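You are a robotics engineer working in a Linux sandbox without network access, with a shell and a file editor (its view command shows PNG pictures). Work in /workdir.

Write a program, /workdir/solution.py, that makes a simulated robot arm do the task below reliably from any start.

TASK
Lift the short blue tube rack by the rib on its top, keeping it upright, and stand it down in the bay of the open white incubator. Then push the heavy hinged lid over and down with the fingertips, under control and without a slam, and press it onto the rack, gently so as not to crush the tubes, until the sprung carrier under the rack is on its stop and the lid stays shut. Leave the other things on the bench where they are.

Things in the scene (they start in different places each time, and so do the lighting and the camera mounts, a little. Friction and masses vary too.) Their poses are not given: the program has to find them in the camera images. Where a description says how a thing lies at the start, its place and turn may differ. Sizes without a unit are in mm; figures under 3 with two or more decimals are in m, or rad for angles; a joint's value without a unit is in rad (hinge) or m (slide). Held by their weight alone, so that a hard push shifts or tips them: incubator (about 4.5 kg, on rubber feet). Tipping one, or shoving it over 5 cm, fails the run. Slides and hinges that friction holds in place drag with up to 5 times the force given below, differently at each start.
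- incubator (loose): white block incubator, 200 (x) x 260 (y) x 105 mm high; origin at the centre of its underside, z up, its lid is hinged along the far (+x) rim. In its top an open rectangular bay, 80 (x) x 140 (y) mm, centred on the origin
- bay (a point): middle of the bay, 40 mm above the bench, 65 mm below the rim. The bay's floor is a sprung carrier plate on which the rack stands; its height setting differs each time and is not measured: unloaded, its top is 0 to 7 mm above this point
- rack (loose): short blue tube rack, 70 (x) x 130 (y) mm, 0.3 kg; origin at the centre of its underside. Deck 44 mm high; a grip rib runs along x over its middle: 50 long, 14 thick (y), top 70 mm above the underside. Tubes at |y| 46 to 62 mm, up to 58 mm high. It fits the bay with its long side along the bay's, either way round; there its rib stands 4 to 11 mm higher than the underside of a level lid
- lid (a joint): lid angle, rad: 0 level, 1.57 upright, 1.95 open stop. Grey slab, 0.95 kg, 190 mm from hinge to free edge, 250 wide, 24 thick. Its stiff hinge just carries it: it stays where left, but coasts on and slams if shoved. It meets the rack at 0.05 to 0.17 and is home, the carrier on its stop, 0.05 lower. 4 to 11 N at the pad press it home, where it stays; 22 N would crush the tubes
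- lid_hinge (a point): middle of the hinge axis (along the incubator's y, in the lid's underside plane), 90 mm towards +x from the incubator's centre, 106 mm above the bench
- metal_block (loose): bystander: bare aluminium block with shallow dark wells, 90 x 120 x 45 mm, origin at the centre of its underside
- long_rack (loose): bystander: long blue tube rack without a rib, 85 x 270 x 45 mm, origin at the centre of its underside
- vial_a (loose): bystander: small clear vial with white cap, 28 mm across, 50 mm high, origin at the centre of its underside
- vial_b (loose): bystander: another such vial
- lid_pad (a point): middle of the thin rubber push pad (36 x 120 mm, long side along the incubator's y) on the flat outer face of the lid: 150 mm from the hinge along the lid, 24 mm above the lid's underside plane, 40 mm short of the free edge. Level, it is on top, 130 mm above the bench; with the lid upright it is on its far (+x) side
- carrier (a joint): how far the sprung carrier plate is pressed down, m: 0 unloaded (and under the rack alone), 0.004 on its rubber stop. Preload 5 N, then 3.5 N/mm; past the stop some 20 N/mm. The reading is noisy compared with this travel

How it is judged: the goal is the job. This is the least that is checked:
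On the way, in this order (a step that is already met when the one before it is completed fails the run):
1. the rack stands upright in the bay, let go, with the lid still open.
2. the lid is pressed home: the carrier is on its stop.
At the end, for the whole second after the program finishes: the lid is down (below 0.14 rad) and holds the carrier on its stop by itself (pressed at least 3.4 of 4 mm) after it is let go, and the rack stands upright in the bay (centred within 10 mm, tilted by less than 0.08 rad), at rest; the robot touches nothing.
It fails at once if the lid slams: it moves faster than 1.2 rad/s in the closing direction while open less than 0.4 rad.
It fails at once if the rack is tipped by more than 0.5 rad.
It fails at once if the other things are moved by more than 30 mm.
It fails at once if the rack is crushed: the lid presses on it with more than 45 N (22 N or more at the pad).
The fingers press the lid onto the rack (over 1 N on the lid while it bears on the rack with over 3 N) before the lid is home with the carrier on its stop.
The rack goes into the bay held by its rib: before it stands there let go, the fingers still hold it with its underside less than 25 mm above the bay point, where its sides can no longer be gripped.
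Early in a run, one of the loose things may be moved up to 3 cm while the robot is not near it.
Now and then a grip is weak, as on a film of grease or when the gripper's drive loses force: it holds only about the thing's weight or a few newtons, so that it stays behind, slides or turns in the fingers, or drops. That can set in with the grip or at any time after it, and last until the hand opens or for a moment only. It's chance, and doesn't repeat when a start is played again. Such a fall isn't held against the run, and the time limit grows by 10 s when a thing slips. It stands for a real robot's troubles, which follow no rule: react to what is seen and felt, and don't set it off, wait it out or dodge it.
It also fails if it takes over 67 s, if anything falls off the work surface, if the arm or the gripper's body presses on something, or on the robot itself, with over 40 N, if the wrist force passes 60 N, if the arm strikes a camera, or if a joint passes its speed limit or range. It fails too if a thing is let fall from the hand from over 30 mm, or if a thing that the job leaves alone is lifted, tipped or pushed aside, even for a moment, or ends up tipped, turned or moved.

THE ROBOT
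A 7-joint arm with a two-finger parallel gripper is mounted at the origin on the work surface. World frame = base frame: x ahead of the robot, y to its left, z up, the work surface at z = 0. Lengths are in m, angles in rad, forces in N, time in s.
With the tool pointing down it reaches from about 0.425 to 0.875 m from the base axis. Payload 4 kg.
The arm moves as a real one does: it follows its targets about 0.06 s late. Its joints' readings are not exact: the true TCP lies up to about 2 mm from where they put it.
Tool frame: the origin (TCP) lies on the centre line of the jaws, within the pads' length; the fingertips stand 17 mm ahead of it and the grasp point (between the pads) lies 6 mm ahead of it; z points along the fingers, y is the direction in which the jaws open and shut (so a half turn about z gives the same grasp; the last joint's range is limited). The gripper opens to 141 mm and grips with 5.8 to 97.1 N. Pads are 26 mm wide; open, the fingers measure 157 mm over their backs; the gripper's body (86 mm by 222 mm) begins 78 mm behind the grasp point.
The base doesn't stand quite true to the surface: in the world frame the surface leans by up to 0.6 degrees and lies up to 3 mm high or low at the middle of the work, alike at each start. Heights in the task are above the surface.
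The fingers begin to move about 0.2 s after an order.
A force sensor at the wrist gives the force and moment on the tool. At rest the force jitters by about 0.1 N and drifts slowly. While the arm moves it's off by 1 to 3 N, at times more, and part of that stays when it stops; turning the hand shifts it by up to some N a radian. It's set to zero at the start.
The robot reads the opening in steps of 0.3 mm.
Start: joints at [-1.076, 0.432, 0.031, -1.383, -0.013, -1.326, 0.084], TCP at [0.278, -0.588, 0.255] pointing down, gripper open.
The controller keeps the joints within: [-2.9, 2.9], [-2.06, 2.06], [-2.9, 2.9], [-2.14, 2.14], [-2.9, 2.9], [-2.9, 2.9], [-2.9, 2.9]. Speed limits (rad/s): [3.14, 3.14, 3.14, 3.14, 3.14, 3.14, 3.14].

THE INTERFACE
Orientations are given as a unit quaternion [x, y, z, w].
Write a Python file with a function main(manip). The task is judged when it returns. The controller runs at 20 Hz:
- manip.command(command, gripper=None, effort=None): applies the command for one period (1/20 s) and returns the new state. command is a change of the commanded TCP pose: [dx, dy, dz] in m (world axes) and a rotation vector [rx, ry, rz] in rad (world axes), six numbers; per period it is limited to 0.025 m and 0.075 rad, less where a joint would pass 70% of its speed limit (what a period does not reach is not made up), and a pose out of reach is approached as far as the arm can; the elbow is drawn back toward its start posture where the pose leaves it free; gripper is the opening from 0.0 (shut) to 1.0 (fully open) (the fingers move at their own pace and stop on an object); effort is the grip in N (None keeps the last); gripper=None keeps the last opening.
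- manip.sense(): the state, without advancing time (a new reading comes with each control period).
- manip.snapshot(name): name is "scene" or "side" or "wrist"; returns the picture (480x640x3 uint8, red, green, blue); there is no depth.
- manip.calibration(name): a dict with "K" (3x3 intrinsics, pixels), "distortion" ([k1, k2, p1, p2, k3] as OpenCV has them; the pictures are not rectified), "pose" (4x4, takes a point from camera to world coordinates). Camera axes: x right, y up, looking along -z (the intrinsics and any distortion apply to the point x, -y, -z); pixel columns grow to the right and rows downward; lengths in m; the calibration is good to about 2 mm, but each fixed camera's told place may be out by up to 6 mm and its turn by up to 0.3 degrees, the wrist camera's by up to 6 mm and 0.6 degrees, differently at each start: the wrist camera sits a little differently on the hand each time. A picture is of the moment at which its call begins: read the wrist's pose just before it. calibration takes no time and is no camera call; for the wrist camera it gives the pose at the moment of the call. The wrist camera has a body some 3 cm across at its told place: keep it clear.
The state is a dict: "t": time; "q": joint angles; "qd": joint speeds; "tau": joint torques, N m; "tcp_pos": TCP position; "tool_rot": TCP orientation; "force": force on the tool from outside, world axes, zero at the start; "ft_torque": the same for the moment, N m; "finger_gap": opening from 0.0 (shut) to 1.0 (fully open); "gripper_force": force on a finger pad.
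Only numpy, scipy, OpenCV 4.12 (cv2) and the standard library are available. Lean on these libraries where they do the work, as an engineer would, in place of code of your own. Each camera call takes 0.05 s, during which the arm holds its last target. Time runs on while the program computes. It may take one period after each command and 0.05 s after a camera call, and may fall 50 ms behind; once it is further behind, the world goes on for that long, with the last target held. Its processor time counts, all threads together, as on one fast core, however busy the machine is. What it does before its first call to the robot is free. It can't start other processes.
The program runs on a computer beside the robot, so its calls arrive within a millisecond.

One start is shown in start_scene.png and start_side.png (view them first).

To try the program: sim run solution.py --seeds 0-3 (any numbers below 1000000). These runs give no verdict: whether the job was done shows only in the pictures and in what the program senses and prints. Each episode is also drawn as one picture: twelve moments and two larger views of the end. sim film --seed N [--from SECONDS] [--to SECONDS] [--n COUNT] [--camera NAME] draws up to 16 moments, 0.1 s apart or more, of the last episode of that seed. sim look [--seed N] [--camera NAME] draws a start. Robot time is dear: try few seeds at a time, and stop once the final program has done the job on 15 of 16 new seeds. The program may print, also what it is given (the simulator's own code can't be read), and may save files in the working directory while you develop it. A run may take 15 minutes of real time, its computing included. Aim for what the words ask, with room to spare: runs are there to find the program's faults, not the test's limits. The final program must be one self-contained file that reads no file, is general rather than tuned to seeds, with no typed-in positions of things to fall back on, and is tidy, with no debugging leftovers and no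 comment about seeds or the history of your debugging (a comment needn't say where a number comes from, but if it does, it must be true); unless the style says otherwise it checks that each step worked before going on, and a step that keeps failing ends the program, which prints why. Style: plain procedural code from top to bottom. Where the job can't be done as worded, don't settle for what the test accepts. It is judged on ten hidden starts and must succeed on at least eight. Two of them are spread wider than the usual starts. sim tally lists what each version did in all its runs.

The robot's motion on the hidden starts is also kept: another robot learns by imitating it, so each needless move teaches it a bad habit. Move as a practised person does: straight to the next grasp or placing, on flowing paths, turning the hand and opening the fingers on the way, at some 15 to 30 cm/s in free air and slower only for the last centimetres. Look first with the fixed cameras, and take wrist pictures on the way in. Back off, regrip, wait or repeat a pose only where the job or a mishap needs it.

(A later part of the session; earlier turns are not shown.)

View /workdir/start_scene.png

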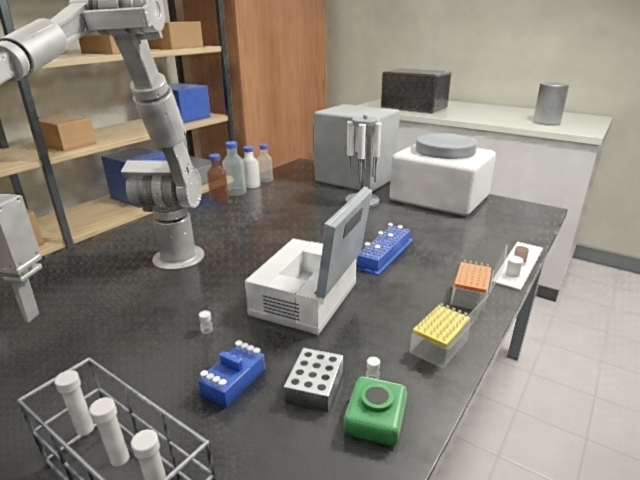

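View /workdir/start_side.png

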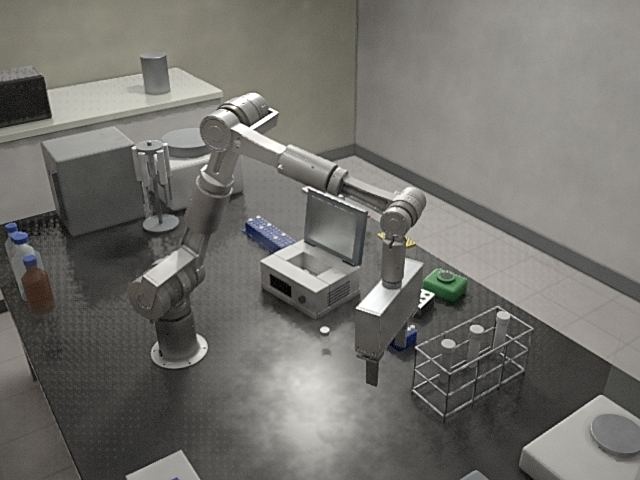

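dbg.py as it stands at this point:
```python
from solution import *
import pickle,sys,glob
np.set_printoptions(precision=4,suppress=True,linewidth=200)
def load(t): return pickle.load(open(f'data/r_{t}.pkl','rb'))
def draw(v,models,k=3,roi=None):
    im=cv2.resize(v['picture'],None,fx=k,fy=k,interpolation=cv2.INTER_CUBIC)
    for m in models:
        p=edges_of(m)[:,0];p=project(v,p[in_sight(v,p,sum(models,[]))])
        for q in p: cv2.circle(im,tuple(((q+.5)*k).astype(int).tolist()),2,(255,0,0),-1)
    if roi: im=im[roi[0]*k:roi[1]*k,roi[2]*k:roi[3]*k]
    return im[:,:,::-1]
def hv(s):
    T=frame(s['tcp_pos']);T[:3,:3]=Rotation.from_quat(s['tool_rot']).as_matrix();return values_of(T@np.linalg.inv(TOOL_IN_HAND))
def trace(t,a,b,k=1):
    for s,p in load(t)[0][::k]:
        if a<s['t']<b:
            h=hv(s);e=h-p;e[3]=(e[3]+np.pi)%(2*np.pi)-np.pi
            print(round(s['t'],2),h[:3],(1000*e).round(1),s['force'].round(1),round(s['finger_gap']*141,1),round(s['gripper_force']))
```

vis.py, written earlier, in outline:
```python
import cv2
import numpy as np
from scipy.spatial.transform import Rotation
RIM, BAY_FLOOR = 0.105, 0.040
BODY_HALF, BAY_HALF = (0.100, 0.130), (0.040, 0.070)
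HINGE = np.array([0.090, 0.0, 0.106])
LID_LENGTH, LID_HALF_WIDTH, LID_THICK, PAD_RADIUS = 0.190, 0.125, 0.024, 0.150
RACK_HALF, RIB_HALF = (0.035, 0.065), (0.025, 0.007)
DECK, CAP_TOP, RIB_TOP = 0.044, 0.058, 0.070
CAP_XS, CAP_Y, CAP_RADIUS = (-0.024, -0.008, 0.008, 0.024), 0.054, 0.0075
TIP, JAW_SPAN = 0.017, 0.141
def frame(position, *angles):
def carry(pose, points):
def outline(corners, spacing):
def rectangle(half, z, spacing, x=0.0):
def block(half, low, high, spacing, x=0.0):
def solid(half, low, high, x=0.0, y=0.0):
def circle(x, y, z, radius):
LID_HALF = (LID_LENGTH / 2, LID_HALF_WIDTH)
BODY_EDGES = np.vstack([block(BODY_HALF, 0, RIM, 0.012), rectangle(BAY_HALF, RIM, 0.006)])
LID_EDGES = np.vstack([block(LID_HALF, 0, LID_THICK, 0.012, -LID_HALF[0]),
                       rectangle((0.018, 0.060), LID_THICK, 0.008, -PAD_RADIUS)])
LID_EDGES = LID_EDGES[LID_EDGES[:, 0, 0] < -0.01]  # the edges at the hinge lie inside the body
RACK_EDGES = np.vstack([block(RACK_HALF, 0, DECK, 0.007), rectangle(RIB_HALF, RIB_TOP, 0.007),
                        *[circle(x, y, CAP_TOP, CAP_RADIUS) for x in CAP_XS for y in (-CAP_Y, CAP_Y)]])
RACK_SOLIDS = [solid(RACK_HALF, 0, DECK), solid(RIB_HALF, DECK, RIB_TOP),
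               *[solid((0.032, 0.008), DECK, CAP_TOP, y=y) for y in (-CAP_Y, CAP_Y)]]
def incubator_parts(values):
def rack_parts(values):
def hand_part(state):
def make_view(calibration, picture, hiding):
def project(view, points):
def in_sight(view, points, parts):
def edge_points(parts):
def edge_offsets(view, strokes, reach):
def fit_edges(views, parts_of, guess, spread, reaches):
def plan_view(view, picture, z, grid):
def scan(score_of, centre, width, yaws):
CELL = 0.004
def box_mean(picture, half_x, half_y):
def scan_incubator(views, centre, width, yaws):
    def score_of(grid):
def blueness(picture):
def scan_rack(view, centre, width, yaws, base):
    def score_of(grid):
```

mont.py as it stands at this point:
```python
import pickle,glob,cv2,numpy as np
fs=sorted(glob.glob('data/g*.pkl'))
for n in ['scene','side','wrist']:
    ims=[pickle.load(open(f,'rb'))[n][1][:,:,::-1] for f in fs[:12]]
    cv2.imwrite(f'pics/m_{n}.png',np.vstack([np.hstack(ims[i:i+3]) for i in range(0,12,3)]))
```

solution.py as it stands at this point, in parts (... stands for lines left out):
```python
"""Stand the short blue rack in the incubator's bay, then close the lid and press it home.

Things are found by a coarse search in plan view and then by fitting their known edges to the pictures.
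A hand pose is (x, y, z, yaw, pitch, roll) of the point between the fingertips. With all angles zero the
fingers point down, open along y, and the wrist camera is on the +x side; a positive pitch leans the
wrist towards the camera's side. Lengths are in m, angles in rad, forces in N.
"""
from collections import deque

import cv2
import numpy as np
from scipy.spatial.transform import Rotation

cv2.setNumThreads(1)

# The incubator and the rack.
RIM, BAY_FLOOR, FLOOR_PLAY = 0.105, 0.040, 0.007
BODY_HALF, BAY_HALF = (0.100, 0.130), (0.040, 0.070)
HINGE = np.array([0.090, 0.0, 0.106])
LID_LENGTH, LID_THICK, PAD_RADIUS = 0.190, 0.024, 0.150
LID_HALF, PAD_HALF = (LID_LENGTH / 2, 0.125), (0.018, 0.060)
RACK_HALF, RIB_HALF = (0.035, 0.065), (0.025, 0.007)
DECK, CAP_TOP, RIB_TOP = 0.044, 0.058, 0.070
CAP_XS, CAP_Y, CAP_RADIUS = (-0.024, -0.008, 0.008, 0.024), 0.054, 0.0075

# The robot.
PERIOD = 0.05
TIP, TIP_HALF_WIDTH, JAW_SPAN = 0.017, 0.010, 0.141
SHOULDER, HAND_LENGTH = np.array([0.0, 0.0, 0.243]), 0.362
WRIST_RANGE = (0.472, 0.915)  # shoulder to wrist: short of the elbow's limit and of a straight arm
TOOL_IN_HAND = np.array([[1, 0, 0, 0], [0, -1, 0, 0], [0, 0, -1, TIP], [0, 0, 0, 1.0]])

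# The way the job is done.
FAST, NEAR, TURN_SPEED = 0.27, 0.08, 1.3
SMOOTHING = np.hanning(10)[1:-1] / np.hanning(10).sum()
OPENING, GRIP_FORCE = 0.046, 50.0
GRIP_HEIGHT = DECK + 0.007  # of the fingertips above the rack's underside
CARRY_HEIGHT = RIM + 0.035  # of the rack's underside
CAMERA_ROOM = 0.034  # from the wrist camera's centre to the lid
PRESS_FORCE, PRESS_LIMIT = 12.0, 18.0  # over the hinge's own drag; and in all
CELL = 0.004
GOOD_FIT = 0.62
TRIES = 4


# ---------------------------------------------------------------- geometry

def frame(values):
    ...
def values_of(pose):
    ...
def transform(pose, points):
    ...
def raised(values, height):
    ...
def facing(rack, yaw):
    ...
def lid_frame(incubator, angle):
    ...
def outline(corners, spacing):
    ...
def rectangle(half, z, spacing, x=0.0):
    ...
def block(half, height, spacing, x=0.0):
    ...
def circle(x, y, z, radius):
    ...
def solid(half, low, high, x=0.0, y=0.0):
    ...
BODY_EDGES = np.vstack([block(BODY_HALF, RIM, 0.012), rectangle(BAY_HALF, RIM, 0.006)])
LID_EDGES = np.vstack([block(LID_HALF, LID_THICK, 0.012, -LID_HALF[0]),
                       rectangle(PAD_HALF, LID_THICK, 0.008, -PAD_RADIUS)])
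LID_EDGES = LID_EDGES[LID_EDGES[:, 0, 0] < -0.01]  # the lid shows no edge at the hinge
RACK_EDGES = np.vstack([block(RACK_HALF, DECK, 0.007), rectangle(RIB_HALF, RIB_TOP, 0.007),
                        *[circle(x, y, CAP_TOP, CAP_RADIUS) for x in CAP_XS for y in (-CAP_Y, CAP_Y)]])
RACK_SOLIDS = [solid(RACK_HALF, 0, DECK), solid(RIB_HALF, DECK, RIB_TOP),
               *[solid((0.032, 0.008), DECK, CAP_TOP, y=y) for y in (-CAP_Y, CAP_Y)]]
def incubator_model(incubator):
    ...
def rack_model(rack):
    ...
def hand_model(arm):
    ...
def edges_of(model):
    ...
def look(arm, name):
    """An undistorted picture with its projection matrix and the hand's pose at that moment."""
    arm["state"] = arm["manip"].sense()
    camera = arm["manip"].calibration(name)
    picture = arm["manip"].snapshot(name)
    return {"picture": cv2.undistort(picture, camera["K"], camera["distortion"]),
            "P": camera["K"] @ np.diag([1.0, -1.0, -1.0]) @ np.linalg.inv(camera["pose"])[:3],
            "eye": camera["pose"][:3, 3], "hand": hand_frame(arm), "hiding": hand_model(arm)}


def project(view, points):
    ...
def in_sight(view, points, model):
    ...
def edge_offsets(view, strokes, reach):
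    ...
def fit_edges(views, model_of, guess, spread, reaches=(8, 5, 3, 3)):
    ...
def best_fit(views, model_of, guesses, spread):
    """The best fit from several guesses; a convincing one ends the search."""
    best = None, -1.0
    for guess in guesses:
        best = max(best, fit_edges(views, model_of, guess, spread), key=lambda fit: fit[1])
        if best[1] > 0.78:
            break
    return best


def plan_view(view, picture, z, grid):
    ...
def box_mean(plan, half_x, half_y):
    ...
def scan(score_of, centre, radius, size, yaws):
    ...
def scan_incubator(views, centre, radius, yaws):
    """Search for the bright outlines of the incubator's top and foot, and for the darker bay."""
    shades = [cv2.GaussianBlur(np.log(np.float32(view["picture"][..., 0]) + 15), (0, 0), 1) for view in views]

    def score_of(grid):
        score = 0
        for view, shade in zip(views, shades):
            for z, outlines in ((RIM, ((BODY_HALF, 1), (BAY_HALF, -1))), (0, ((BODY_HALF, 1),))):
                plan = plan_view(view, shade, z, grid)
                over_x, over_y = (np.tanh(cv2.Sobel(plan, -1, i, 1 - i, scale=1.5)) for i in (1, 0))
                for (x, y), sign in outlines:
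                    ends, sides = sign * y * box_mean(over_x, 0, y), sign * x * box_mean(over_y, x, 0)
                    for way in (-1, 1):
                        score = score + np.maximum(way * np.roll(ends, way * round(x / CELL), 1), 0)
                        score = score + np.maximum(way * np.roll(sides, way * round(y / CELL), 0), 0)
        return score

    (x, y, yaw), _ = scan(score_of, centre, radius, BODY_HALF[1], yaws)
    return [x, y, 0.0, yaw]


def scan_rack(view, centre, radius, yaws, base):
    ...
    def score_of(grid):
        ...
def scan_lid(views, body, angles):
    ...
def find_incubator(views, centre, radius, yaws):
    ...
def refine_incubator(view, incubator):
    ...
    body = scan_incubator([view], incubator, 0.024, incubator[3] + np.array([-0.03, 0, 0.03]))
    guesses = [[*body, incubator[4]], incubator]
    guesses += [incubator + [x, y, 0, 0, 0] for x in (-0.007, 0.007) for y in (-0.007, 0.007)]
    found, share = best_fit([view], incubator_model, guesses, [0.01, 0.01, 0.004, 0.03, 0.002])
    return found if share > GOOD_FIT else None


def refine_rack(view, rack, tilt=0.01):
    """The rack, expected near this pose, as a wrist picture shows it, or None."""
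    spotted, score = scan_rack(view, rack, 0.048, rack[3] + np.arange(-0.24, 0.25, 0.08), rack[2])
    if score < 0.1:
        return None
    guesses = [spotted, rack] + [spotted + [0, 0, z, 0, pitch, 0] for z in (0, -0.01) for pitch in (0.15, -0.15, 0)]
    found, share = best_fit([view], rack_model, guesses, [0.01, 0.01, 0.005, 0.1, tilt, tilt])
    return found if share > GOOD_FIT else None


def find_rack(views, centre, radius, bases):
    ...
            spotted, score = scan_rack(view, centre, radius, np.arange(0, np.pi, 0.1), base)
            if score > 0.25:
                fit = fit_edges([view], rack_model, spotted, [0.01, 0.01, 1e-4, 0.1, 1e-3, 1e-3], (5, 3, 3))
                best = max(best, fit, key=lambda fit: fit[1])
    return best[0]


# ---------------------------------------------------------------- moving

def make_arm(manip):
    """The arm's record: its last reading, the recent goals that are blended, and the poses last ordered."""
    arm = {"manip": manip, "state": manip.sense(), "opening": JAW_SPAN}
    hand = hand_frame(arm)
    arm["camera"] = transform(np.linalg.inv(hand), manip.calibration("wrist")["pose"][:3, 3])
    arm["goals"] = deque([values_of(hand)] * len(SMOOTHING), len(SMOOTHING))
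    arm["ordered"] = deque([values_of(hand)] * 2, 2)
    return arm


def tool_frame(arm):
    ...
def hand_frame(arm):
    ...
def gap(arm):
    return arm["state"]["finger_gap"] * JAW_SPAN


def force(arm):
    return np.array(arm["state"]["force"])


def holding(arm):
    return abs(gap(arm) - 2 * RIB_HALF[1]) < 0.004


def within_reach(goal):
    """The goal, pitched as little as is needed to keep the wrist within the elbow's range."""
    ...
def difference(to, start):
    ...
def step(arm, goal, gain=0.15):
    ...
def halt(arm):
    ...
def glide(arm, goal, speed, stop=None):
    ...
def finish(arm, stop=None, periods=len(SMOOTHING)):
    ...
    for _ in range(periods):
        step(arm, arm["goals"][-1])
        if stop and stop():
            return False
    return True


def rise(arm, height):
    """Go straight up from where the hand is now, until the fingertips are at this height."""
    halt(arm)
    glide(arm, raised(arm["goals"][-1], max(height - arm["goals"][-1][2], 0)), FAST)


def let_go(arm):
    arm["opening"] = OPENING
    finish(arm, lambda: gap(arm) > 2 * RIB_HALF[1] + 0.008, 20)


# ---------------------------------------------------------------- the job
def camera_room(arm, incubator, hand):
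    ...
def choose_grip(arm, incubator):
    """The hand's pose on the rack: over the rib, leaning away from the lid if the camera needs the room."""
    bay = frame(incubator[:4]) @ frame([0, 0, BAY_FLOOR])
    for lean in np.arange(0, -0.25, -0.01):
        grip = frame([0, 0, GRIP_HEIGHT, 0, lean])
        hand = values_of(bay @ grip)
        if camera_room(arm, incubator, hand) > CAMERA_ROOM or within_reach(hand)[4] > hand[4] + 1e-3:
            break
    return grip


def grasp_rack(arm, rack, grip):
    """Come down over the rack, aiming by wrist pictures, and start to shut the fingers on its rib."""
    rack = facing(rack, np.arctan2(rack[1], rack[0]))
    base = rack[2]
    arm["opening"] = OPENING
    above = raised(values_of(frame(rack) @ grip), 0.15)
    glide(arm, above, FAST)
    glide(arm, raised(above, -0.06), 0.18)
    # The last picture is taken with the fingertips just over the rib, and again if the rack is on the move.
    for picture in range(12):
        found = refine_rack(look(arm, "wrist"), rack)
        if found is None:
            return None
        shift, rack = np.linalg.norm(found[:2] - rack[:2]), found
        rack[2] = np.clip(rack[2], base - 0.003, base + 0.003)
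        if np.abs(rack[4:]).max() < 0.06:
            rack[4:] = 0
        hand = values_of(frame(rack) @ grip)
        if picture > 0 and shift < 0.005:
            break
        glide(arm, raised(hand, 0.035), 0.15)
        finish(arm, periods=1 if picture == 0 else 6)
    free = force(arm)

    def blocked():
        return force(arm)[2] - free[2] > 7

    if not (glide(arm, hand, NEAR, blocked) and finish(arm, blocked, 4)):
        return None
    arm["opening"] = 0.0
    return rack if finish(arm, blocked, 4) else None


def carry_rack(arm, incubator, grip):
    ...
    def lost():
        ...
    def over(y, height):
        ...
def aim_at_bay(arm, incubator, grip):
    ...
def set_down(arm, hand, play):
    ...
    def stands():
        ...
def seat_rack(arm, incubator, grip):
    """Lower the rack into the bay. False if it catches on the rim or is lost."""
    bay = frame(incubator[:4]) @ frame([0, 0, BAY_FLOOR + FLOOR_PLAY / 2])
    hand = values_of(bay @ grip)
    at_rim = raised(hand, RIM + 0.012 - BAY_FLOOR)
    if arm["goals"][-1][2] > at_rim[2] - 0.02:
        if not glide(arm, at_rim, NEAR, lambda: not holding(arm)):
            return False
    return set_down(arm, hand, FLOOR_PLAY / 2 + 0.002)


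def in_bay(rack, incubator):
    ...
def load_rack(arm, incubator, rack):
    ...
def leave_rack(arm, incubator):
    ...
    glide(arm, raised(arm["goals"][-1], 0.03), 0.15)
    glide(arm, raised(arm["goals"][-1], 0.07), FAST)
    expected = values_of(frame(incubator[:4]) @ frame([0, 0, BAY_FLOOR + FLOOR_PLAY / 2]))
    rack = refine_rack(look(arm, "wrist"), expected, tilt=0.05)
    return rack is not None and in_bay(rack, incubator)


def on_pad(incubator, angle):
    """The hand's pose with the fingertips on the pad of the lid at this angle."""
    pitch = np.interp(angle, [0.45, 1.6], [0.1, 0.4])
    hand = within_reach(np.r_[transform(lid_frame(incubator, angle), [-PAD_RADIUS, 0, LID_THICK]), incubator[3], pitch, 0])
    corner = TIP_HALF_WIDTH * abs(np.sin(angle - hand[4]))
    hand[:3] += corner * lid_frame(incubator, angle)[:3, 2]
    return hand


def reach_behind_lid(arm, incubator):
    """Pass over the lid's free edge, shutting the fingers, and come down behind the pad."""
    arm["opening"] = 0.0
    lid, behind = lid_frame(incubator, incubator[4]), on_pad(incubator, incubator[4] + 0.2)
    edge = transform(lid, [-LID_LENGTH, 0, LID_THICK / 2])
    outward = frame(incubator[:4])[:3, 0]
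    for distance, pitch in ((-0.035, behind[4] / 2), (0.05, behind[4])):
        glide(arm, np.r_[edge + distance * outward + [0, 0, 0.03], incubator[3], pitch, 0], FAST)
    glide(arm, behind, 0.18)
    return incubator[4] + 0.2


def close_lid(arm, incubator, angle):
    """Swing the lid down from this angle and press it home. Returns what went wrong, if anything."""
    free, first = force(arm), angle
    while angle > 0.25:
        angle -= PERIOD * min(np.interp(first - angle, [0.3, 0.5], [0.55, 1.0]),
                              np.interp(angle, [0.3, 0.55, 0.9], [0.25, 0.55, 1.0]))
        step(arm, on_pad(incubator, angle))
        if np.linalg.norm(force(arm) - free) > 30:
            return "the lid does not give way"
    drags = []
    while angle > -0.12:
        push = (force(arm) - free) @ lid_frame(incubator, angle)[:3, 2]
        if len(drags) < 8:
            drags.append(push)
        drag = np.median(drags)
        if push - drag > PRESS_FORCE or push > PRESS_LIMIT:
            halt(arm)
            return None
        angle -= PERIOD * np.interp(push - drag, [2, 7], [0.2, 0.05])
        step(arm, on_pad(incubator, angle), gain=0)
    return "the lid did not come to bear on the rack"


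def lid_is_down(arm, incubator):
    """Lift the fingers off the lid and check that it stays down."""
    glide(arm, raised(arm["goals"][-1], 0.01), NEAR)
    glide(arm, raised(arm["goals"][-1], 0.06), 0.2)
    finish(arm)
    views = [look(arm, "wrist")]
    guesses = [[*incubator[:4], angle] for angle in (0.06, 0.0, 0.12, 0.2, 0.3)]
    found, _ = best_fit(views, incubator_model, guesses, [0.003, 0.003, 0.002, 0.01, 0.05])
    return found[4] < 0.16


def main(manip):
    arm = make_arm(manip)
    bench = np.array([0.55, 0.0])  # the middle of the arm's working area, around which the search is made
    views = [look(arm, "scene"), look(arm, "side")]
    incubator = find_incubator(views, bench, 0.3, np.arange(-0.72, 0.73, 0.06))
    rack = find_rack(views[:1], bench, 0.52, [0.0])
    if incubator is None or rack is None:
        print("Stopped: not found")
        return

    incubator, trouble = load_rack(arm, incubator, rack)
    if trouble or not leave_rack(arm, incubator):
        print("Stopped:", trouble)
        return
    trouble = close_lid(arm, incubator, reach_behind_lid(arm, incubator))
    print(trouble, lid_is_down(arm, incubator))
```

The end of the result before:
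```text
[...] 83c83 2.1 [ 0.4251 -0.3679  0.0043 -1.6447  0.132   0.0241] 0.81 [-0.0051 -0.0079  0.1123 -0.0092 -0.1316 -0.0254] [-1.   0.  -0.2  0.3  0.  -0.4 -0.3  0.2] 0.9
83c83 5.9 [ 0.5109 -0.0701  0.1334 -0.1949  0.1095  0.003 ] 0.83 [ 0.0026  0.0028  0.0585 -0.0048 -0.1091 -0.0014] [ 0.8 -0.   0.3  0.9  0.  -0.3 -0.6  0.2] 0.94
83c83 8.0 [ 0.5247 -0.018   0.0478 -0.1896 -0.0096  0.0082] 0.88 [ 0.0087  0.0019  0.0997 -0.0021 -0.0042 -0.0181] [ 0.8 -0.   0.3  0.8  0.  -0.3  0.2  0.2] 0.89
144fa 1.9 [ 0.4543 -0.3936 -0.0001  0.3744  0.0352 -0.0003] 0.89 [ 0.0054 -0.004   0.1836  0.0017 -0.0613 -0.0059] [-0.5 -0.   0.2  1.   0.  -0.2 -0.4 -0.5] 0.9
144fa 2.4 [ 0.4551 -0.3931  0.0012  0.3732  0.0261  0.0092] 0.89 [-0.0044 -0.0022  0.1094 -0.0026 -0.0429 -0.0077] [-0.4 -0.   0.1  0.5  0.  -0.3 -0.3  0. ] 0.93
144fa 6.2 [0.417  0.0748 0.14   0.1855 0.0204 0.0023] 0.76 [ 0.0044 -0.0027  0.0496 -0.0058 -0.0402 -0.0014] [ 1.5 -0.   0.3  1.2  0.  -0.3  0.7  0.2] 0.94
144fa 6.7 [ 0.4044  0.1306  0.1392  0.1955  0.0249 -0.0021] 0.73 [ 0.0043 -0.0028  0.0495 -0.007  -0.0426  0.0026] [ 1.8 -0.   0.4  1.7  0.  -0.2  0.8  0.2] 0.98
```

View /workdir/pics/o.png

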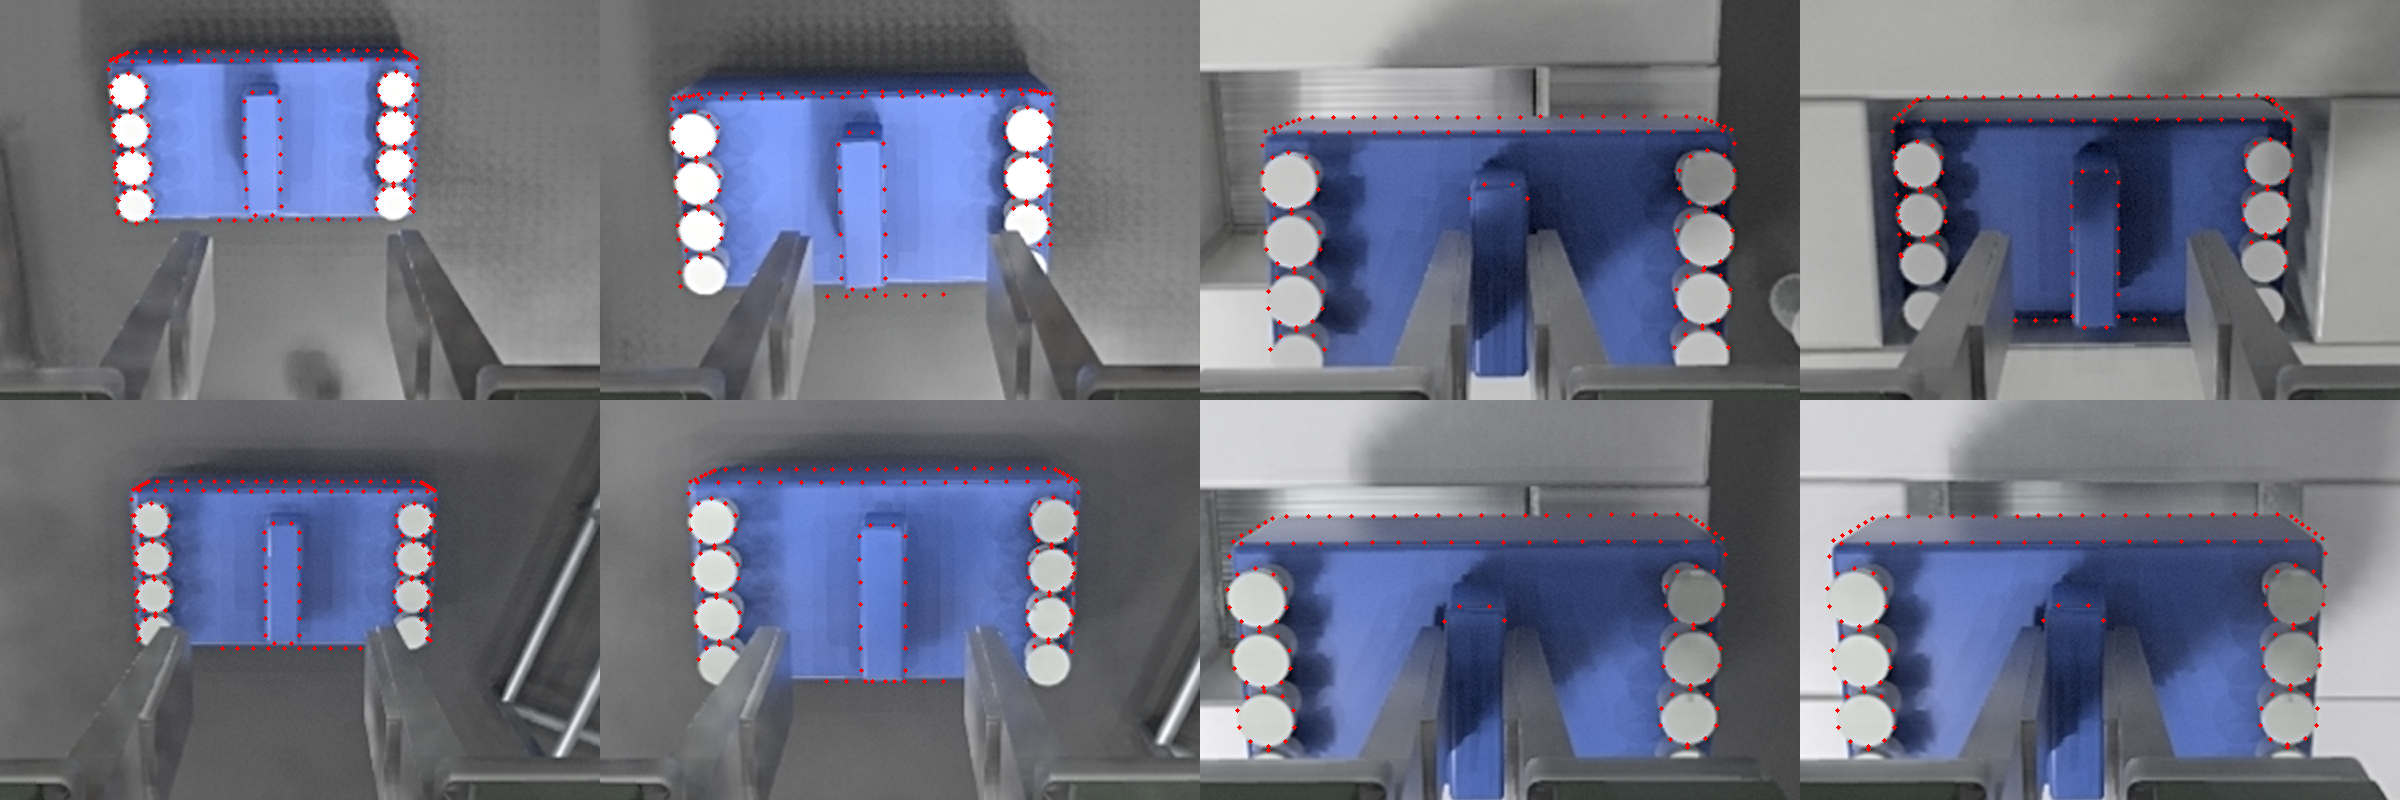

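```bash
cd /workdir; python3 - <<'E'
s=open('solution.py').read()
def rep(a,b):
    global s
    assert s.count(a)==1,a
    s=s.replace(a,b)
def between(a,b,new):
    global s
    i=s.index(a);j=s.index(b,i) if b else len(s);s=s[:i]+new+s[j:]
rep("RACK_HALF, RIB_HALF = (0.035, 0.065), (0.025, 0.007)","RACK_HALF, RIB_HALF = (0.035, 0.064), (0.025, 0.007)  # as seen: the deck's edges are rounded")
rep("0.054, 0.0075","0.054, 0.0072")
rep("CAMERA_ROOM = 0.034  # from the wrist camera's centre to the lid","CAMERA_ROOM, LEAST_CAMERA_ROOM = 0.034, 0.020  # from the wrist camera's centre to the lid")
rep("PRESS_FORCE, PRESS_LIMIT = 12.0, 18.0","PRESS_FORCE, PRESS_LIMIT = 11.5, 17.0")
rep("CELL = 0.004\nGOOD_FIT = 0.62","CELL = 0.004  # of the plan views\nGOOD_FIT, SURE_FIT = 0.62, 0.84  # shares of a model's edges found in the pictures")
rep("best[1] > 0.78","best[1] > SURE_FIT")
rep('''    picture = arm["manip"].snapshot(name)
''','''    picture = arm["manip"].snapshot(name)
    arm["ordered"].append(arm["ordered"][-1])  # the arm holds its target meanwhile
''')
rep('''    return [x, y, 0.0, yaw]''','''    return [x, y, 0.0, yaw]''')
between("def refine_rack","# ---------------------------------------------------------------- moving",'''def rack_guesses(rack, shifts, drops, pitches, rolls):
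    """Poses around this one: shifted along the rib, lowered, and turned about the middle of the caps."""
    for roll, drop, pitch, shift in product(rolls, drops, pitches, shifts):
        yield values_of(frame(rack) @ frame([shift, 0, CAP_TOP - drop, 0, pitch, roll]) @ frame([0, 0, -CAP_TOP]))


def refine_rack(view, rack, held=False):
    """The rack, expected near this pose, as a wrist picture shows it, or None. If held, it may have slipped."""
    spotted, score = scan_rack(view, rack, 0.048, rack[3] + np.arange(-0.24, 0.25, 0.08), rack[2])
    if score < 0.05:
        return None
    spotted[4:] = rack[4:]
    # The search can be out by the spacing of the caps.
    shifts = (0, CAP_XS[0] - CAP_XS[1], CAP_XS[1] - CAP_XS[0])
    drops, pitches = ((0, 0.012), (0, 0.1, -0.1, 0.22, -0.22, 0.35, -0.35)) if held else ((0,), (0,))
    guesses = chain([rack], rack_guesses(spotted, shifts, drops, pitches, (0,)))
    spread = [0.01, 0.01, 0.005, 0.1, 0.05 if held else 0.005, 0.005]
    found, share = best_fit([view], rack_model, guesses, spread)
    return found if share > GOOD_FIT else None


def find_rack(views, centre, radius):
    """The rack standing on the bench, from the first of these views that shows it; or None."""
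    for view in views:
        spotted, score = scan_rack(view, centre, radius, np.arange(0, np.pi, 0.1), 0.0)
        rack, share = fit_edges([view], rack_model, spotted, [0.01, 0.01, 1e-4, 0.1, 1e-3, 1e-3], (5, 3, 3))
        if score > 0.4 and share > GOOD_FIT:
            return rack
    return None


def find_fallen_rack(view):
    """The rack somewhere below the wrist camera, perhaps askew on the incubator or in its bay; or None."""
    spots = [scan_rack(view, view["hand"][:2, 3], 0.2, np.arange(0, np.pi, 0.1), base)
             for base in np.linspace(0, RIM, 4)]
    spots = [spot for spot, score in sorted(spots, key=lambda spot: -spot[1])[:2] if score > 0.1]
    guesses = chain(spots, *[rack_guesses(spot, (0,), (0,), (0, 0.2, -0.2), (0, 0.2, -0.2, 0.4, -0.4))
                             for spot in spots])
    found, share = best_fit([view], rack_model, guesses, [0.02, 0.02, 0.02, 0.1, 0.1, 0.1])
    return found if share > GOOD_FIT else None


''')
rep("from collections import deque\n","from collections import deque\nfrom itertools import chain, product\n")
rep('''    arm["ordered"] = deque([values_of(hand)] * 2, 2)
''','''    arm["ordered"] = deque([values_of(hand)] * 2, 2)
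    arm["forces"] = deque([np.zeros(3)], 12)
''')
rep('''the recent goals that are blended, and the poses last ordered."""''','''recent goals, the poses last ordered, and recent forces."""''')
rep('''def holding(arm):''','''def usual_force(arm):
    return np.median(arm["forces"], axis=0)


def holding(arm):''')
between("def step(","def halt",'''def step(arm, goal, gain=0.1):
    """One period towards the goal. Blending the recent goals rounds corners, starts and stops."""
    arm["goals"].append(np.array(goal))
    pose = within_reach(SMOOTHING @ np.array(arm["goals"]))
    older, last, new = (frame(values) @ TOOL_IN_HAND for values in (*arm["ordered"], pose))
    # Orders are relative, so the arm drifts off them; what its lag does not explain is slowly trimmed away.
    drift = np.clip(difference(last, tool_frame(arm)) - LAG / PERIOD * difference(last, older), -TRIM, TRIM)
    arm["state"] = arm["manip"].command(difference(new, last) + gain * drift, arm["opening"] / JAW_SPAN, GRIP_FORCE)
    arm["ordered"].append(pose)
    arm["forces"].append(force(arm))


''')
rep("PERIOD = 0.05\n","PERIOD, LAG = 0.05, 0.06\n")
rep("OPENING, GRIP_FORCE","TRIM = np.repeat([0.0015, 0.005], 3)\nOPENING, GRIP_FORCE")
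between("def rise(","def let_go",'''def rise(arm, height):
    """Go straight up until the fingertips are at least at this height."""
    glide(arm, raised(arm["goals"][-1], max(height - arm["goals"][-1][2], 0)), FAST)


''')
between("def grasp_rack","def on_pad",'''def bay_frame(incubator):
    """The rack's pose in the bay, with the carrier at its middle setting."""
    return frame(incubator[:4]) @ frame([0, 0, BAY_FLOOR + FLOOR_PLAY / 2])


def in_bay(rack, incubator):
    x, y, z, _, pitch, roll = values_of(np.linalg.inv(bay_frame(incubator)) @ frame(rack))
    return max(abs(x), abs(y)) < 0.01 and z < 0.014 and np.hypot(pitch, roll) < 0.08


def reach_for_rack(arm, rack, grip):
    """Come down over the rack, aiming by wrist pictures, until the fingers are round its rib.
    Returns the rack's pose, or None."""
    rack = facing(rack, np.arctan2(rack[1], rack[0]))
    base, free = rack[2], usual_force(arm)

    def blocked():
        return force(arm)[2] - free[2] > 9

    arm["opening"] = OPENING
    hand = values_of(frame(rack) @ grip)
    glide(arm, raised(hand, 0.15 - base / 2), FAST)
    glide(arm, raised(hand, 0.09 - base / 4), 0.15)
    # The last picture is taken with the fingertips just over the rib, and again if the rack is on the move.
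    for picture in range(8):
        found = refine_rack(look(arm, "wrist"), rack)
        if found is None:
            return None
        shift, rack = np.linalg.norm(found[:2] - rack[:2]), found
        rack[2] = np.clip(rack[2], base - 0.003, base + 0.003)
        if np.abs(rack[4:]).max() < 0.06:
            rack[4:] = 0
        hand = values_of(frame(rack) @ grip)
        if picture > 0 and shift < 0.0035:
            break
        if not (glide(arm, raised(hand, 0.035), 0.12, blocked) and finish(arm, blocked, 6 if picture else 0)):
            halt(arm)
            return None
    if glide(arm, hand, NEAR, blocked) and finish(arm, blocked, 2):
        arm["opening"] = 0.0  # the fingers start to move only as the hand comes to rest
        if finish(arm, blocked, 5):
            return rack
    halt(arm)
    return None


def way_to_bay(incubator, hand, grip):
    """Hand poses that lift the rack from this one and bring it in from the side, past the lid, over the bay."""
    y = transform(np.linalg.inv(frame(incubator[:4])), hand[:3])[1]
    lift = CARRY_HEIGHT if abs(y) < 0.3 else 0.09
    way = [raised(hand, max(lift + GRIP_HEIGHT - hand[2], 0.02))]
    for distance in (0.25, 0.05, 0.0):
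        if abs(y) >= distance:
            way.append(values_of(frame(incubator[:4]) @ frame([0, np.sign(y) * distance, CARRY_HEIGHT]) @ grip))
    return way


def carry_rack(arm, way):
    """Follow the way, gently at both ends. False if the rack is lost."""
    goals = [raised(arm["goals"][-1], 0.012), *way]
    speeds = [NEAR] + [0.24] * (len(way) - 1) + [0.13]
    return all(glide(arm, goal, speed, lambda: not holding(arm)) for goal, speed in zip(goals, speeds))


def aim_at_bay(arm, incubator, grip):
    """The incubator and the hand's true pose on the rack, or None. Both come from one wrist picture,
    so that the camera's mounting error drops out."""
    for _ in range(2):
        view = look(arm, "wrist")
        rack = refine_rack(view, values_of(view["hand"] @ np.linalg.inv(grip)), held=True)
        if rack is not None:
            found = refine_incubator(dict(view, hiding=view["hiding"] + rack_model(rack)), incubator)
            if found is not None:
                return found, np.linalg.inv(frame(rack)) @ view["hand"]
        finish(arm)
    return None


def hand_in_bay(arm, incubator, grip):
    """The hand's pose with the rack in the bay, tilting the rack a little if the arm's reach or the camera's
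    room asks for it. None if the rack has turned too far in the fingers for that."""
    for tilt in sorted(np.arange(-7, 8) * 0.01, key=abs):
        hand = values_of(bay_frame(incubator) @ frame([0, 0, DECK / 2, 0, tilt]) @ frame([0, 0, -DECK / 2]) @ grip)
        if abs(within_reach(hand)[4] - hand[4]) < 0.02 and camera_room(arm, incubator, hand) > LEAST_CAMERA_ROOM:
            return hand
    return None


def set_down(arm, hand, play):
    """Lower the rack until it is felt to stand, within play of the hand's given pose. False if it does not."""
    free = usual_force(arm)
    touched = (not glide(arm, raised(hand, play), NEAR, lambda: force(arm)[2] - free[2] > 8 or not holding(arm))
               or not glide(arm, raised(hand, -play - 0.008), 0.018,
                            lambda: force(arm)[2] - usual_force(arm)[2] > 3.5 or not holding(arm)))
    halt(arm)
    return touched and hand_frame(arm)[2, 3] < hand[2] + play + 0.008


def seat_rack(arm, hand):
    """Line the rack up over the bay and lower it in. False if it catches on the rim or is lost on the way."""
    at_rim = raised(hand, RIM + 0.010 - BAY_FLOOR)
    if not glide(arm, at_rim, 0.06, lambda: not holding(arm)):
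        return False
    if np.linalg.norm(hand_frame(arm)[:2, 3] - hand[:2]) > 0.005:
        finish(arm, lambda: np.linalg.norm(hand_frame(arm)[:2, 3] - hand[:2]) < 0.004, 12)
    return set_down(arm, hand, FLOOR_PLAY / 2 + 0.003)


def put_back(arm, incubator, rack, grip):
    """Stand the rack where it was picked up, so that it can be gripped afresh."""
    hand = values_of(frame(rack) @ grip)
    rise(arm, CARRY_HEIGHT + grip[2, 3])
    if carry_rack(arm, [*way_to_bay(incubator, hand, grip)[-2::-1], raised(hand, 0.035)]):
        set_down(arm, hand, 0.012)


def leave_rack(arm, incubator):
    """Let go and rise, checking on the way that the rack stands in the bay."""
    let_go(arm)
    glide(arm, raised(arm["goals"][-1], 0.06), 0.13)
    rack = refine_rack(look(arm, "wrist"), values_of(bay_frame(incubator)))
    return rack is not None and in_bay(rack, incubator)


def load_rack(arm, incubator, rack):
    """One try at standing the rack in the bay. Returns the incubator's pose and what went wrong, if anything."""
    grip = choose_grip(arm, incubator)
    rack = reach_for_rack(arm, rack, grip)
    if rack is None:
        return incubator, "the fingers could not be brought round the rib"
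    # While the fingers shut, see whether the incubator is still where it was.
    if rack[2] < BAY_FLOOR / 2:
        views = [look(arm, "scene"), look(arm, "side")]
        found = find_incubator(views, incubator, 0.048, incubator[3] + np.arange(-0.18, 0.19, 0.06))
        incubator = incubator if found is None else found
    finish(arm, lambda: arm["state"]["gripper_force"] > GRIP_FORCE / 2, 12)
    if not holding(arm):
        return incubator, "the fingers did not shut on the rib"

    if in_bay(rack, incubator):  # it fell in: seat it by hand
        hand = arm["goals"][-1]
        glide(arm, raised(hand, 0.008), NEAR)
        finish(arm)
        seated = set_down(arm, hand, 0.004)
    else:
        seated = False
        carried = carry_rack(arm, way_to_bay(incubator, arm["goals"][-1], grip))
        for _ in range(2):
            aim = aim_at_bay(arm, incubator, grip) if carried and holding(arm) else None
            if aim is None:
                break
            incubator, grip = aim
            hand = hand_in_bay(arm, incubator, grip)
            seated = hand is not None and seat_rack(arm, hand)
            if seated or hand is None:
                break
            rise(arm, CARRY_HEIGHT + grip[2, 3])
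            finish(arm, periods=4)
    if seated:
        return incubator, None if leave_rack(arm, incubator) else "the rack is not seen to stand in the bay"
    if not holding(arm):
        return incubator, "the rack slipped out of the fingers"
    put_back(arm, incubator, rack, grip)
    return incubator, "the rack could not be lined up with the bay"


def look_for_rack(arm):
    """After a mishap: open the fingers, draw the hand up and find the rack again. Returns its pose or None."""
    let_go(arm)
    rise(arm, 0.2)
    glide(arm, np.r_[arm["goals"][-1][:2], 0.27, arm["goals"][-1][3], 0, 0], FAST)
    for _ in range(2):
        finish(arm)
        rack = find_fallen_rack(look(arm, "wrist"))
        if rack is None:
            rack = find_rack([look(arm, "scene"), look(arm, "side")], arm["goals"][-1], 0.4)
        if rack is not None:
            return rack
    return None


''')
rep('''    bay = frame(incubator[:4]) @ frame([0, 0, BAY_FLOOR])
    for lean''','''    for lean''')
rep("hand = values_of(bay @ grip)","hand = values_of(bay_frame(incubator) @ grip)")
between("def on_pad",None,'''def on_pad(incubator, angle):
    """The hand's pose with the fingertips on the pad of the lid at this angle, leaning so that they lead."""
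    lid = lid_frame(incubator, angle)
    pitch = np.interp(angle, [0.45, 1.6], [0.1, 0.4])
    hand = within_reach(np.r_[transform(lid, [-PAD_RADIUS, 0, LID_THICK]), incubator[3], pitch, 0])
    hand[:3] += TIP_HALF_WIDTH * abs(np.sin(angle - hand[4])) * lid[:3, 2]
    return hand


def reach_behind_lid(arm, incubator, angle):
    """Pass over the lid's free edge, shutting the fingers, and come down where the pad would be at this angle."""
    arm["opening"] = 0.0
    behind = on_pad(incubator, angle)
    edge = transform(lid_frame(incubator, incubator[4]), [-LID_LENGTH, 0, LID_THICK / 2])
    outward = frame(incubator[:4])[:3, 0]
    rise(arm, 0.19)
    for distance, pitch in ((-0.035, behind[4] / 2), (0.05, behind[4])):
        glide(arm, np.r_[edge + distance * outward + [0, 0, 0.03], incubator[3], pitch, 0], FAST)
    glide(arm, behind, 0.15)


def close_lid(arm, incubator, angle):
    """Swing the lid down from this angle and press it home. Returns what went wrong, if anything."""
    free, first = usual_force(arm), angle
    # Slow where the fingers meet the lid, and again low down, where it would coast on.
    while angle > 0.25:
        angle -= PERIOD * min(np.interp(first - angle, [0.25, 0.5], [0.5, 1.1]),
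                              np.interp(angle, [0.3, 0.55, 0.9], [0.25, 0.6, 1.1]))
        step(arm, on_pad(incubator, angle))
        if np.linalg.norm(force(arm) - free) > 30:
            halt(arm)
            return "the lid does not give way"
    # The first pushes measure the hinge's drag; the press is counted from that and slows as the force builds.
    drags = []
    while angle > -0.12:
        push = (force(arm) - free) @ lid_frame(incubator, angle)[:3, 2]
        if len(drags) < 8:
            drags.append(push)
        press = push - np.median(drags)
        if press > PRESS_FORCE or push > PRESS_LIMIT:
            halt(arm)
            return None
        angle -= PERIOD * np.interp(press, [1.5, 6], [0.19, 0.035])
        step(arm, on_pad(incubator, angle), gain=0)
    return "the lid did not come to bear on the rack"


def lift_off_lid(arm, incubator):
    """Take the fingers off the lid. Returns the angle at which it stays, or None if it is not made out."""
    glide(arm, raised(arm["goals"][-1], 0.012), NEAR)
    glide(arm, raised(arm["goals"][-1], 0.055), 0.2)
    finish(arm)
    guesses = [[*incubator[:4], angle] for angle in np.arange(0, 0.4, 0.04)]
    found, share = best_fit([look(arm, "wrist")], incubator_model, guesses, [0.003, 0.003, 0.002, 0.01, 0.05])
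    return found[4] if share > 0.4 else None


def main(manip):
    arm = make_arm(manip)
    ahead = np.array([0.55, 0.0])  # the searches cover the bench around this point in front of the arm
    for _ in range(TRIES):
        views = [look(arm, "scene"), look(arm, "side")]
        incubator = find_incubator(views, ahead, 0.32, np.arange(-0.72, 0.73, 0.06))
        rack = find_rack(views, ahead, 0.52)
        if incubator is not None and rack is not None:
            break
    else:
        print("Stopped: the", "incubator" if incubator is None else "rack", "is not found in the pictures.")
        return

    for attempt in range(1, TRIES + 1):
        incubator, trouble = load_rack(arm, incubator, rack)
        if trouble is None:
            break
        print(f"Try {attempt}: {trouble}.")
        rack = look_for_rack(arm)
        if rack is None:
            print("Stopped: the rack is not found standing anywhere.")
            return
    else:
        print("Stopped: the rack could not be stood in the bay.")
        return

    angle = incubator[4] + 0.2
    reach_behind_lid(arm, incubator, angle)
    for attempt in range(1, 3):
        trouble = close_lid(arm, incubator, angle)
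        if trouble is not None:
            rise(arm, RIM + LID_LENGTH + 0.04)
            finish(arm)
            print(f"Stopped: {trouble}.")
            return
        stays_at = lift_off_lid(arm, incubator)
        if stays_at is not None and stays_at < 0.15:
            print(f"Done: the rack is in the bay and the lid stays down at {stays_at:.2f} rad.")
            return
        print(f"Press {attempt}: the lid is not seen to stay down.")
        angle = 0.45
        if attempt == 1:
            glide(arm, on_pad(incubator, angle), NEAR)
    print("Stopped: the lid could not be pressed home.")
''')
open('solution.py','w').write(s)
E
sed -i "s/for _n in '.*'.split/for _n in 'find_incubator find_rack find_fallen_rack best_fit choose_grip reach_for_rack carry_rack aim_at_bay hand_in_bay set_down put_back leave_rack close_lid lift_off_lid'.split/" hook.py
cat > t6.py <<'E'
from dbg import *
import time
for t in('83c83','144fa'):
    L,S,E=load(t)
    for n,ts,v in S:
        if n=='wrist' and 5.5<ts<6.8:
            t0=time.time();r=refine_rack(v,values_of(v['hand']@np.linalg.inv(frame([0,0,.051]))),True);print(values_of(np.linalg.inv(frame(r))@v['hand']),time.time()-t0,fit_edges([v],rack_model,r,[.01]*6)[1])
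# distractor scores: search only the long rack's half of the bench
import vis
for f in sorted(glob.glob('data/g*.pkl')):
    d=pickle.load(open(f,'rb'));o=[]
    for n in('scene','side'):
        v=vis.make_view(*d[n],[]);v['picture']=v['image']
        o+=[scan_rack(v,np.array([.55,y]),.3,np.arange(0,np.pi,.1),0)[1] for y in(-.35,.35)]
    print(np.round(o,2))
E
OMP_NUM_THREADS=1 python3 t6.py; cat solution.py hook.py > dev.py; sim run dev.py --seeds 0-3
```

```text
[ 0.0028  0.0028  0.0577 -0.0075 -0.0332  0.0013] 0.014095067977905273 0.8306451612903226
[-0.01   -0.0027  0.0503  0.0059 -0.1594 -0.0007] 0.20203232765197754 0.7552447552447552
seed 0: ran (16.27 s, 0.33 s of it while the program computed)
  peaks (forces smoothed over 0.04 s; joint_speed as a share of its limit): {'wrist_N': 13.46, 'joint_speed': 0.68}
  printed:
    tag 83c83
     0.10- 0.23 find_incubator [ 0.5329 -0.0131  0.0001 -0.1967  1.8038]
     0.23- 0.31 find_rack [ 0.4111 -0.3745  0.      1.4903 -0.      0.0004]
     0.31- 0.31 choose_grip 0.0
     1.71- 1.71 best_fit (array([ 0.4244, -0.3747,  0.0027, -1.6401,  0.0037,  0.0034]), np.float64(0.85625))
     2.21- 2.21 best_fit (array([ 0.4235, -0.3753,  0.0032, -1.6419,  0.0032,  0.0032]), np.float64(0.8396946564885496))
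     0.31- 3.01 reach_for_rack [ 0.4235 -0.3753  0.003  -1.6419  0.      0.    ]
     3.11- 3.11 find_incubator [ 0.5319 -0.0154  0.0004 -0.1958  1.8047]
     3.26- 6.06 carry_rack True
     6.11- 6.11 best_fit (array([ 0.5217, -0.0433,  0.1414, -0.1907,  0.0203,  0.0027]), np.float64(0.9112903225806451))
     6.11- 6.17 best_fit (array([ 0.5289, -0.0193,  0.0028, -0.188 ,  1.8045]), np.float64(0.7926829268292683))
     6.06- 6.17 aim_at_bay (array([ 0.5289, -0.0193,  0.0028, -0.188 ,  1.8045]), array([ 0.0005,  0.0028,  0.0505, -0.0059, -0.0188, -0.0032]))
     6.17- 6.17 hand_in_bay [ 0.5299 -0.0166  0.0968 -0.1939 -0.0188 -0.0032]
     6.62- 7.87 set_down True
     8.67- 8.67 best_fit (array([ 0.5297, -0.021 ,  0.0492, -0.1903, -0.0029,  0.0025]), np.float64(0.6821705426356589))
     7.87- 8.67 leave_rack True
    10.32-14.07 close_lid None
    14.92-14.97 best_fit (array([ 0.5276, -0.019 , -0.0002, -0.1894,  0.0819]), np.float64(0.8))
    14.07-14.97 lift_off_lid 0.081891563496795
    Done: the rack is in the bay and the lid stays down at 0.08 rad.
seed 1: ran (16.92 s, 0.32 s of it while the program computed)
  peaks (forces smoothed over 0.04 s; joint_speed as a share of its limit): {'wrist_N': 13.04, 'joint_speed': 0.42}
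  printed:
    tag 144fa
     0.10- 0.23 find_incubator [ 0.4133  0.1268 -0.0015  0.1795  1.6798]
     0.23- 0.32 find_rack [ 0.4616 -0.3954 -0.      0.376   0.0001  0.0001]
     0.32- 0.32 choose_grip -0.020000000000000018
     1.92- 1.92 best_fit (array([ 0.4564, -0.3928,  0.001 ,  0.3749,  0.0047,  0.0011]), np.float64(0.9411764705882353))
     2.42- 2.42 best_fit (array([ 0.4567, -0.393 ,  0.0019,  0.3744,  0.0036, -0.001 ]), np.float64(0.8529411764705882))
     0.32- 3.22 reach_for_rack [ 0.4567 -0.393   0.0019  0.3744  0.      0.    ]
     3.32- 3.32 find_incubator [ 0.4131  0.1276 -0.0014  0.1807  1.6799]
     3.47- 6.32 carry_rack True
     6.37- 6.37 best_fit (array([0.4129, 0.101 , 0.1394, 0.1828, 0.0154, 0.0047]), np.float64(0.9583333333333334))
     6.37- 6.42 best_fit (array([0.4074, 0.1248, 0.003 , 0.1872, 1.681 ]), np.float64(0.8))
     6.32- 6.42 aim_at_bay (array([0.4074, 0.1248, 0.003 , 0.1872, 1.681 ]), array([ 0.0037, -0.0027,  0.0503, -0.0031, -0.035 , -0.0031]))
     6.42- 6.42 hand_in_bay [ 0.4116  0.1228  0.0968  0.1841 -0.035  -0.0031]
     6.87- 8.37 set_down True
     9.17- 9.17 best_fit (array([0.4068, 0.1241, 0.0452, 0.187 , 0.0007, 0.0038]), np.float64(0.725))
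     8.37- 9.17 leave_rack True
    10.77-14.72 close_lid None
    15.57-15.62 best_fit (array([ 0.4054,  0.1251, -0.0007,  0.1828,  0.033 ]), np.float64(0.8))
    14.72-15.62 lift_off_lid 0.03299267433820999
    Done: the rack is in the bay and the lid stays down at 0.03 rad.
seed 2: ran (16.45 s, 0.3 s of it while the program computed)
  peaks (forces smoothed over 0.04 s; joint_speed as a share of its limit): {'wrist_N': 13.07, 'joint_speed': 0.69}
  printed:
    tag db540
     0.10- 0.24 find_incubator [ 0.5453  0.019  -0.0017 -0.1612  1.7536]
     0.24- 0.30 find_rack [ 0.5309 -0.2657  0.      2.435  -0.0001  0.    ]
     0.30- 0.30 choose_grip 0.0
     2.25- 2.25 best_fit (array([ 0.5275, -0.2678, -0.001 , -0.7094,  0.0025, -0.0006]), np.float64(0.9150326797385621))
     2.75- 2.75 best_fit (array([ 0.5276, -0.2678, -0.0004, -0.7083,  0.0019, -0.0009]), np.float64(0.8805970149253731))
     0.30- 3.55 reach_for_rack [ 0.5276 -0.2678 -0.0004 -0.7083  0.      0.    ]
     3.65- 3.65 find_incubator [ 0.5562  0.0478 -0.0017 -0.1641  1.7501]
     3.80- 5.95 carry_rack True
     6.00- 6.00 best_fit (array([ 0.5505,  0.018 ,  0.1396, -0.1669,  0.012 , -0.0005]), np.float64(0.8888888888888888))
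     6.00- 6.05 best_fit (array([ 0.5524,  0.0333,  0.0007, -0.1667,  1.751 ]), np.float64(0.6901408450704225))
     5.95- 6.05 aim_at_bay (array([ 0.5524,  0.0333,  0.0007, -0.1667,  1.751 ]), array([-0.0005,  0.0025,  0.0501,  0.0032, -0.0136, -0.0004]))
     6.05- 6.05 hand_in_bay [ 0.5523  0.0359  0.0943 -0.1635 -0.0136 -0.0004]
     6.60- 8.00 set_down True
     8.80- 8.80 best_fit (array([ 0.5531,  0.0328,  0.0458, -0.1666, -0.0012,  0.0012]), np.float64(0.751937984496124))
     8.00- 8.80 leave_rack True
    10.45-14.25 close_lid None
    15.10-15.10 best_fit (array([ 0.5489,  0.0335, -0.0024, -0.1674,  0.0652]), np.float64(0.85))
    14.25-15.10 lift_off_lid 0.06524800607539827
    Done: the rack is in the bay and the lid stays down at 0.07 rad.
seed 3: ran (17.79 s, 0.34 s of it while the program computed)
  peaks (forces smoothed over 0.04 s; joint_speed as a share of its limit): {'wrist_N': 13.01, 'joint_speed': 0.43}
  printed:
    tag 3f791
     0.10- 0.25 find_incubator [ 0.4413  0.1114 -0.0023  0.0301  1.6262]
     0.25- 0.33 find_rack [ 0.559  -0.2419 -0.      1.2148 -0.0001  0.0001]
     0.33- 0.33 choose_grip -0.06999999999999984
     2.43- 2.43 best_fit (array([ 0.5588, -0.2381,  0.0025, -1.9253,  0.0035, -0.0007]), np.float64(0.7310344827586207))
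     2.93- 2.93 best_fit (array([ 0.5582, -0.2388,  0.0029, -1.9266,  0.003 ,  0.0011]), np.float64(0.8412698412698413))
     0.33- 3.73 reach_for_rack [ 0.5582 -0.2388  0.0029 -1.9266  0.      0.    ]
     3.83- 3.83 find_incubator [ 0.4411  0.1121 -0.002   0.0307  1.6248]
     3.98- 7.18 carry_rack True
     7.23- 7.23 best_fit (array([0.438 , 0.0833, 0.1378, 0.0327, 0.0166, 0.001 ]), np.float64(0.9098360655737705))
     7.23- 7.28 best_fit (array([0.4361, 0.1013, 0.0038, 0.04  , 1.6259]), np.float64(0.7391304347826086))
     7.18- 7.28 aim_at_bay (array([0.4361, 0.1013, 0.0038, 0.04  , 1.6259]), array([ 0.0009,  0.0012,  0.0509, -0.0027, -0.0863, -0.0019]))
     7.28- 7.28 hand_in_bay [ 0.4369  0.1026  0.0982  0.0373 -0.0863 -0.0019]
     7.78- 9.23 set_down True
    10.03-10.03 best_fit (array([0.4342, 0.1007, 0.0468, 0.0388, 0.0081, 0.0033]), np.float64(0.8934426229508197))
     9.23-10.03 leave_rack True
    11.58-15.58 close_lid None
    16.43-16.49 best_fit (array([0.4346, 0.1015, 0.0004, 0.0332, 0.0378]), np.float64(0.8024691358024691))
    15.58-16.49 lift_off_lid 0.03779885918622658
    Done: the rack is in the bay and the lid stays down at 0.04 rad.
seed 0 drawn, picture: /workdir/pics/film_19_0.png
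seed 1 drawn, picture: /workdir/pics/film_19_1.png
seed 2 drawn, picture: /workdir/pics/film_19_2.png
seed 3 drawn, picture: /workdir/pics/film_19_3.png
4 run
Traceback (most recent call last):
  File "/workdir/t6.py", line 7, in <module>
    t0=time.time();r=refine_rack(v,values_of(v['hand']@np.linalg.inv(frame([0,0,.051]))),True);print(values_of(np.linalg.inv(frame(r))@v['hand']),time.time()-t0,fit_edges([v],rack_model,r,[.01]*6)[1])
                                                                                                                             ~~~~~^^^
  File "/workdir/solution.py", line 53, in frame
    pose[:3, :3] = Rotation.from_euler("ZYX", (*values[3:], 0, 0, 0)[:3]).as_matrix()
                                                ~~~~~~^^^^
TypeError: 'NoneType' object is not subscriptable
```

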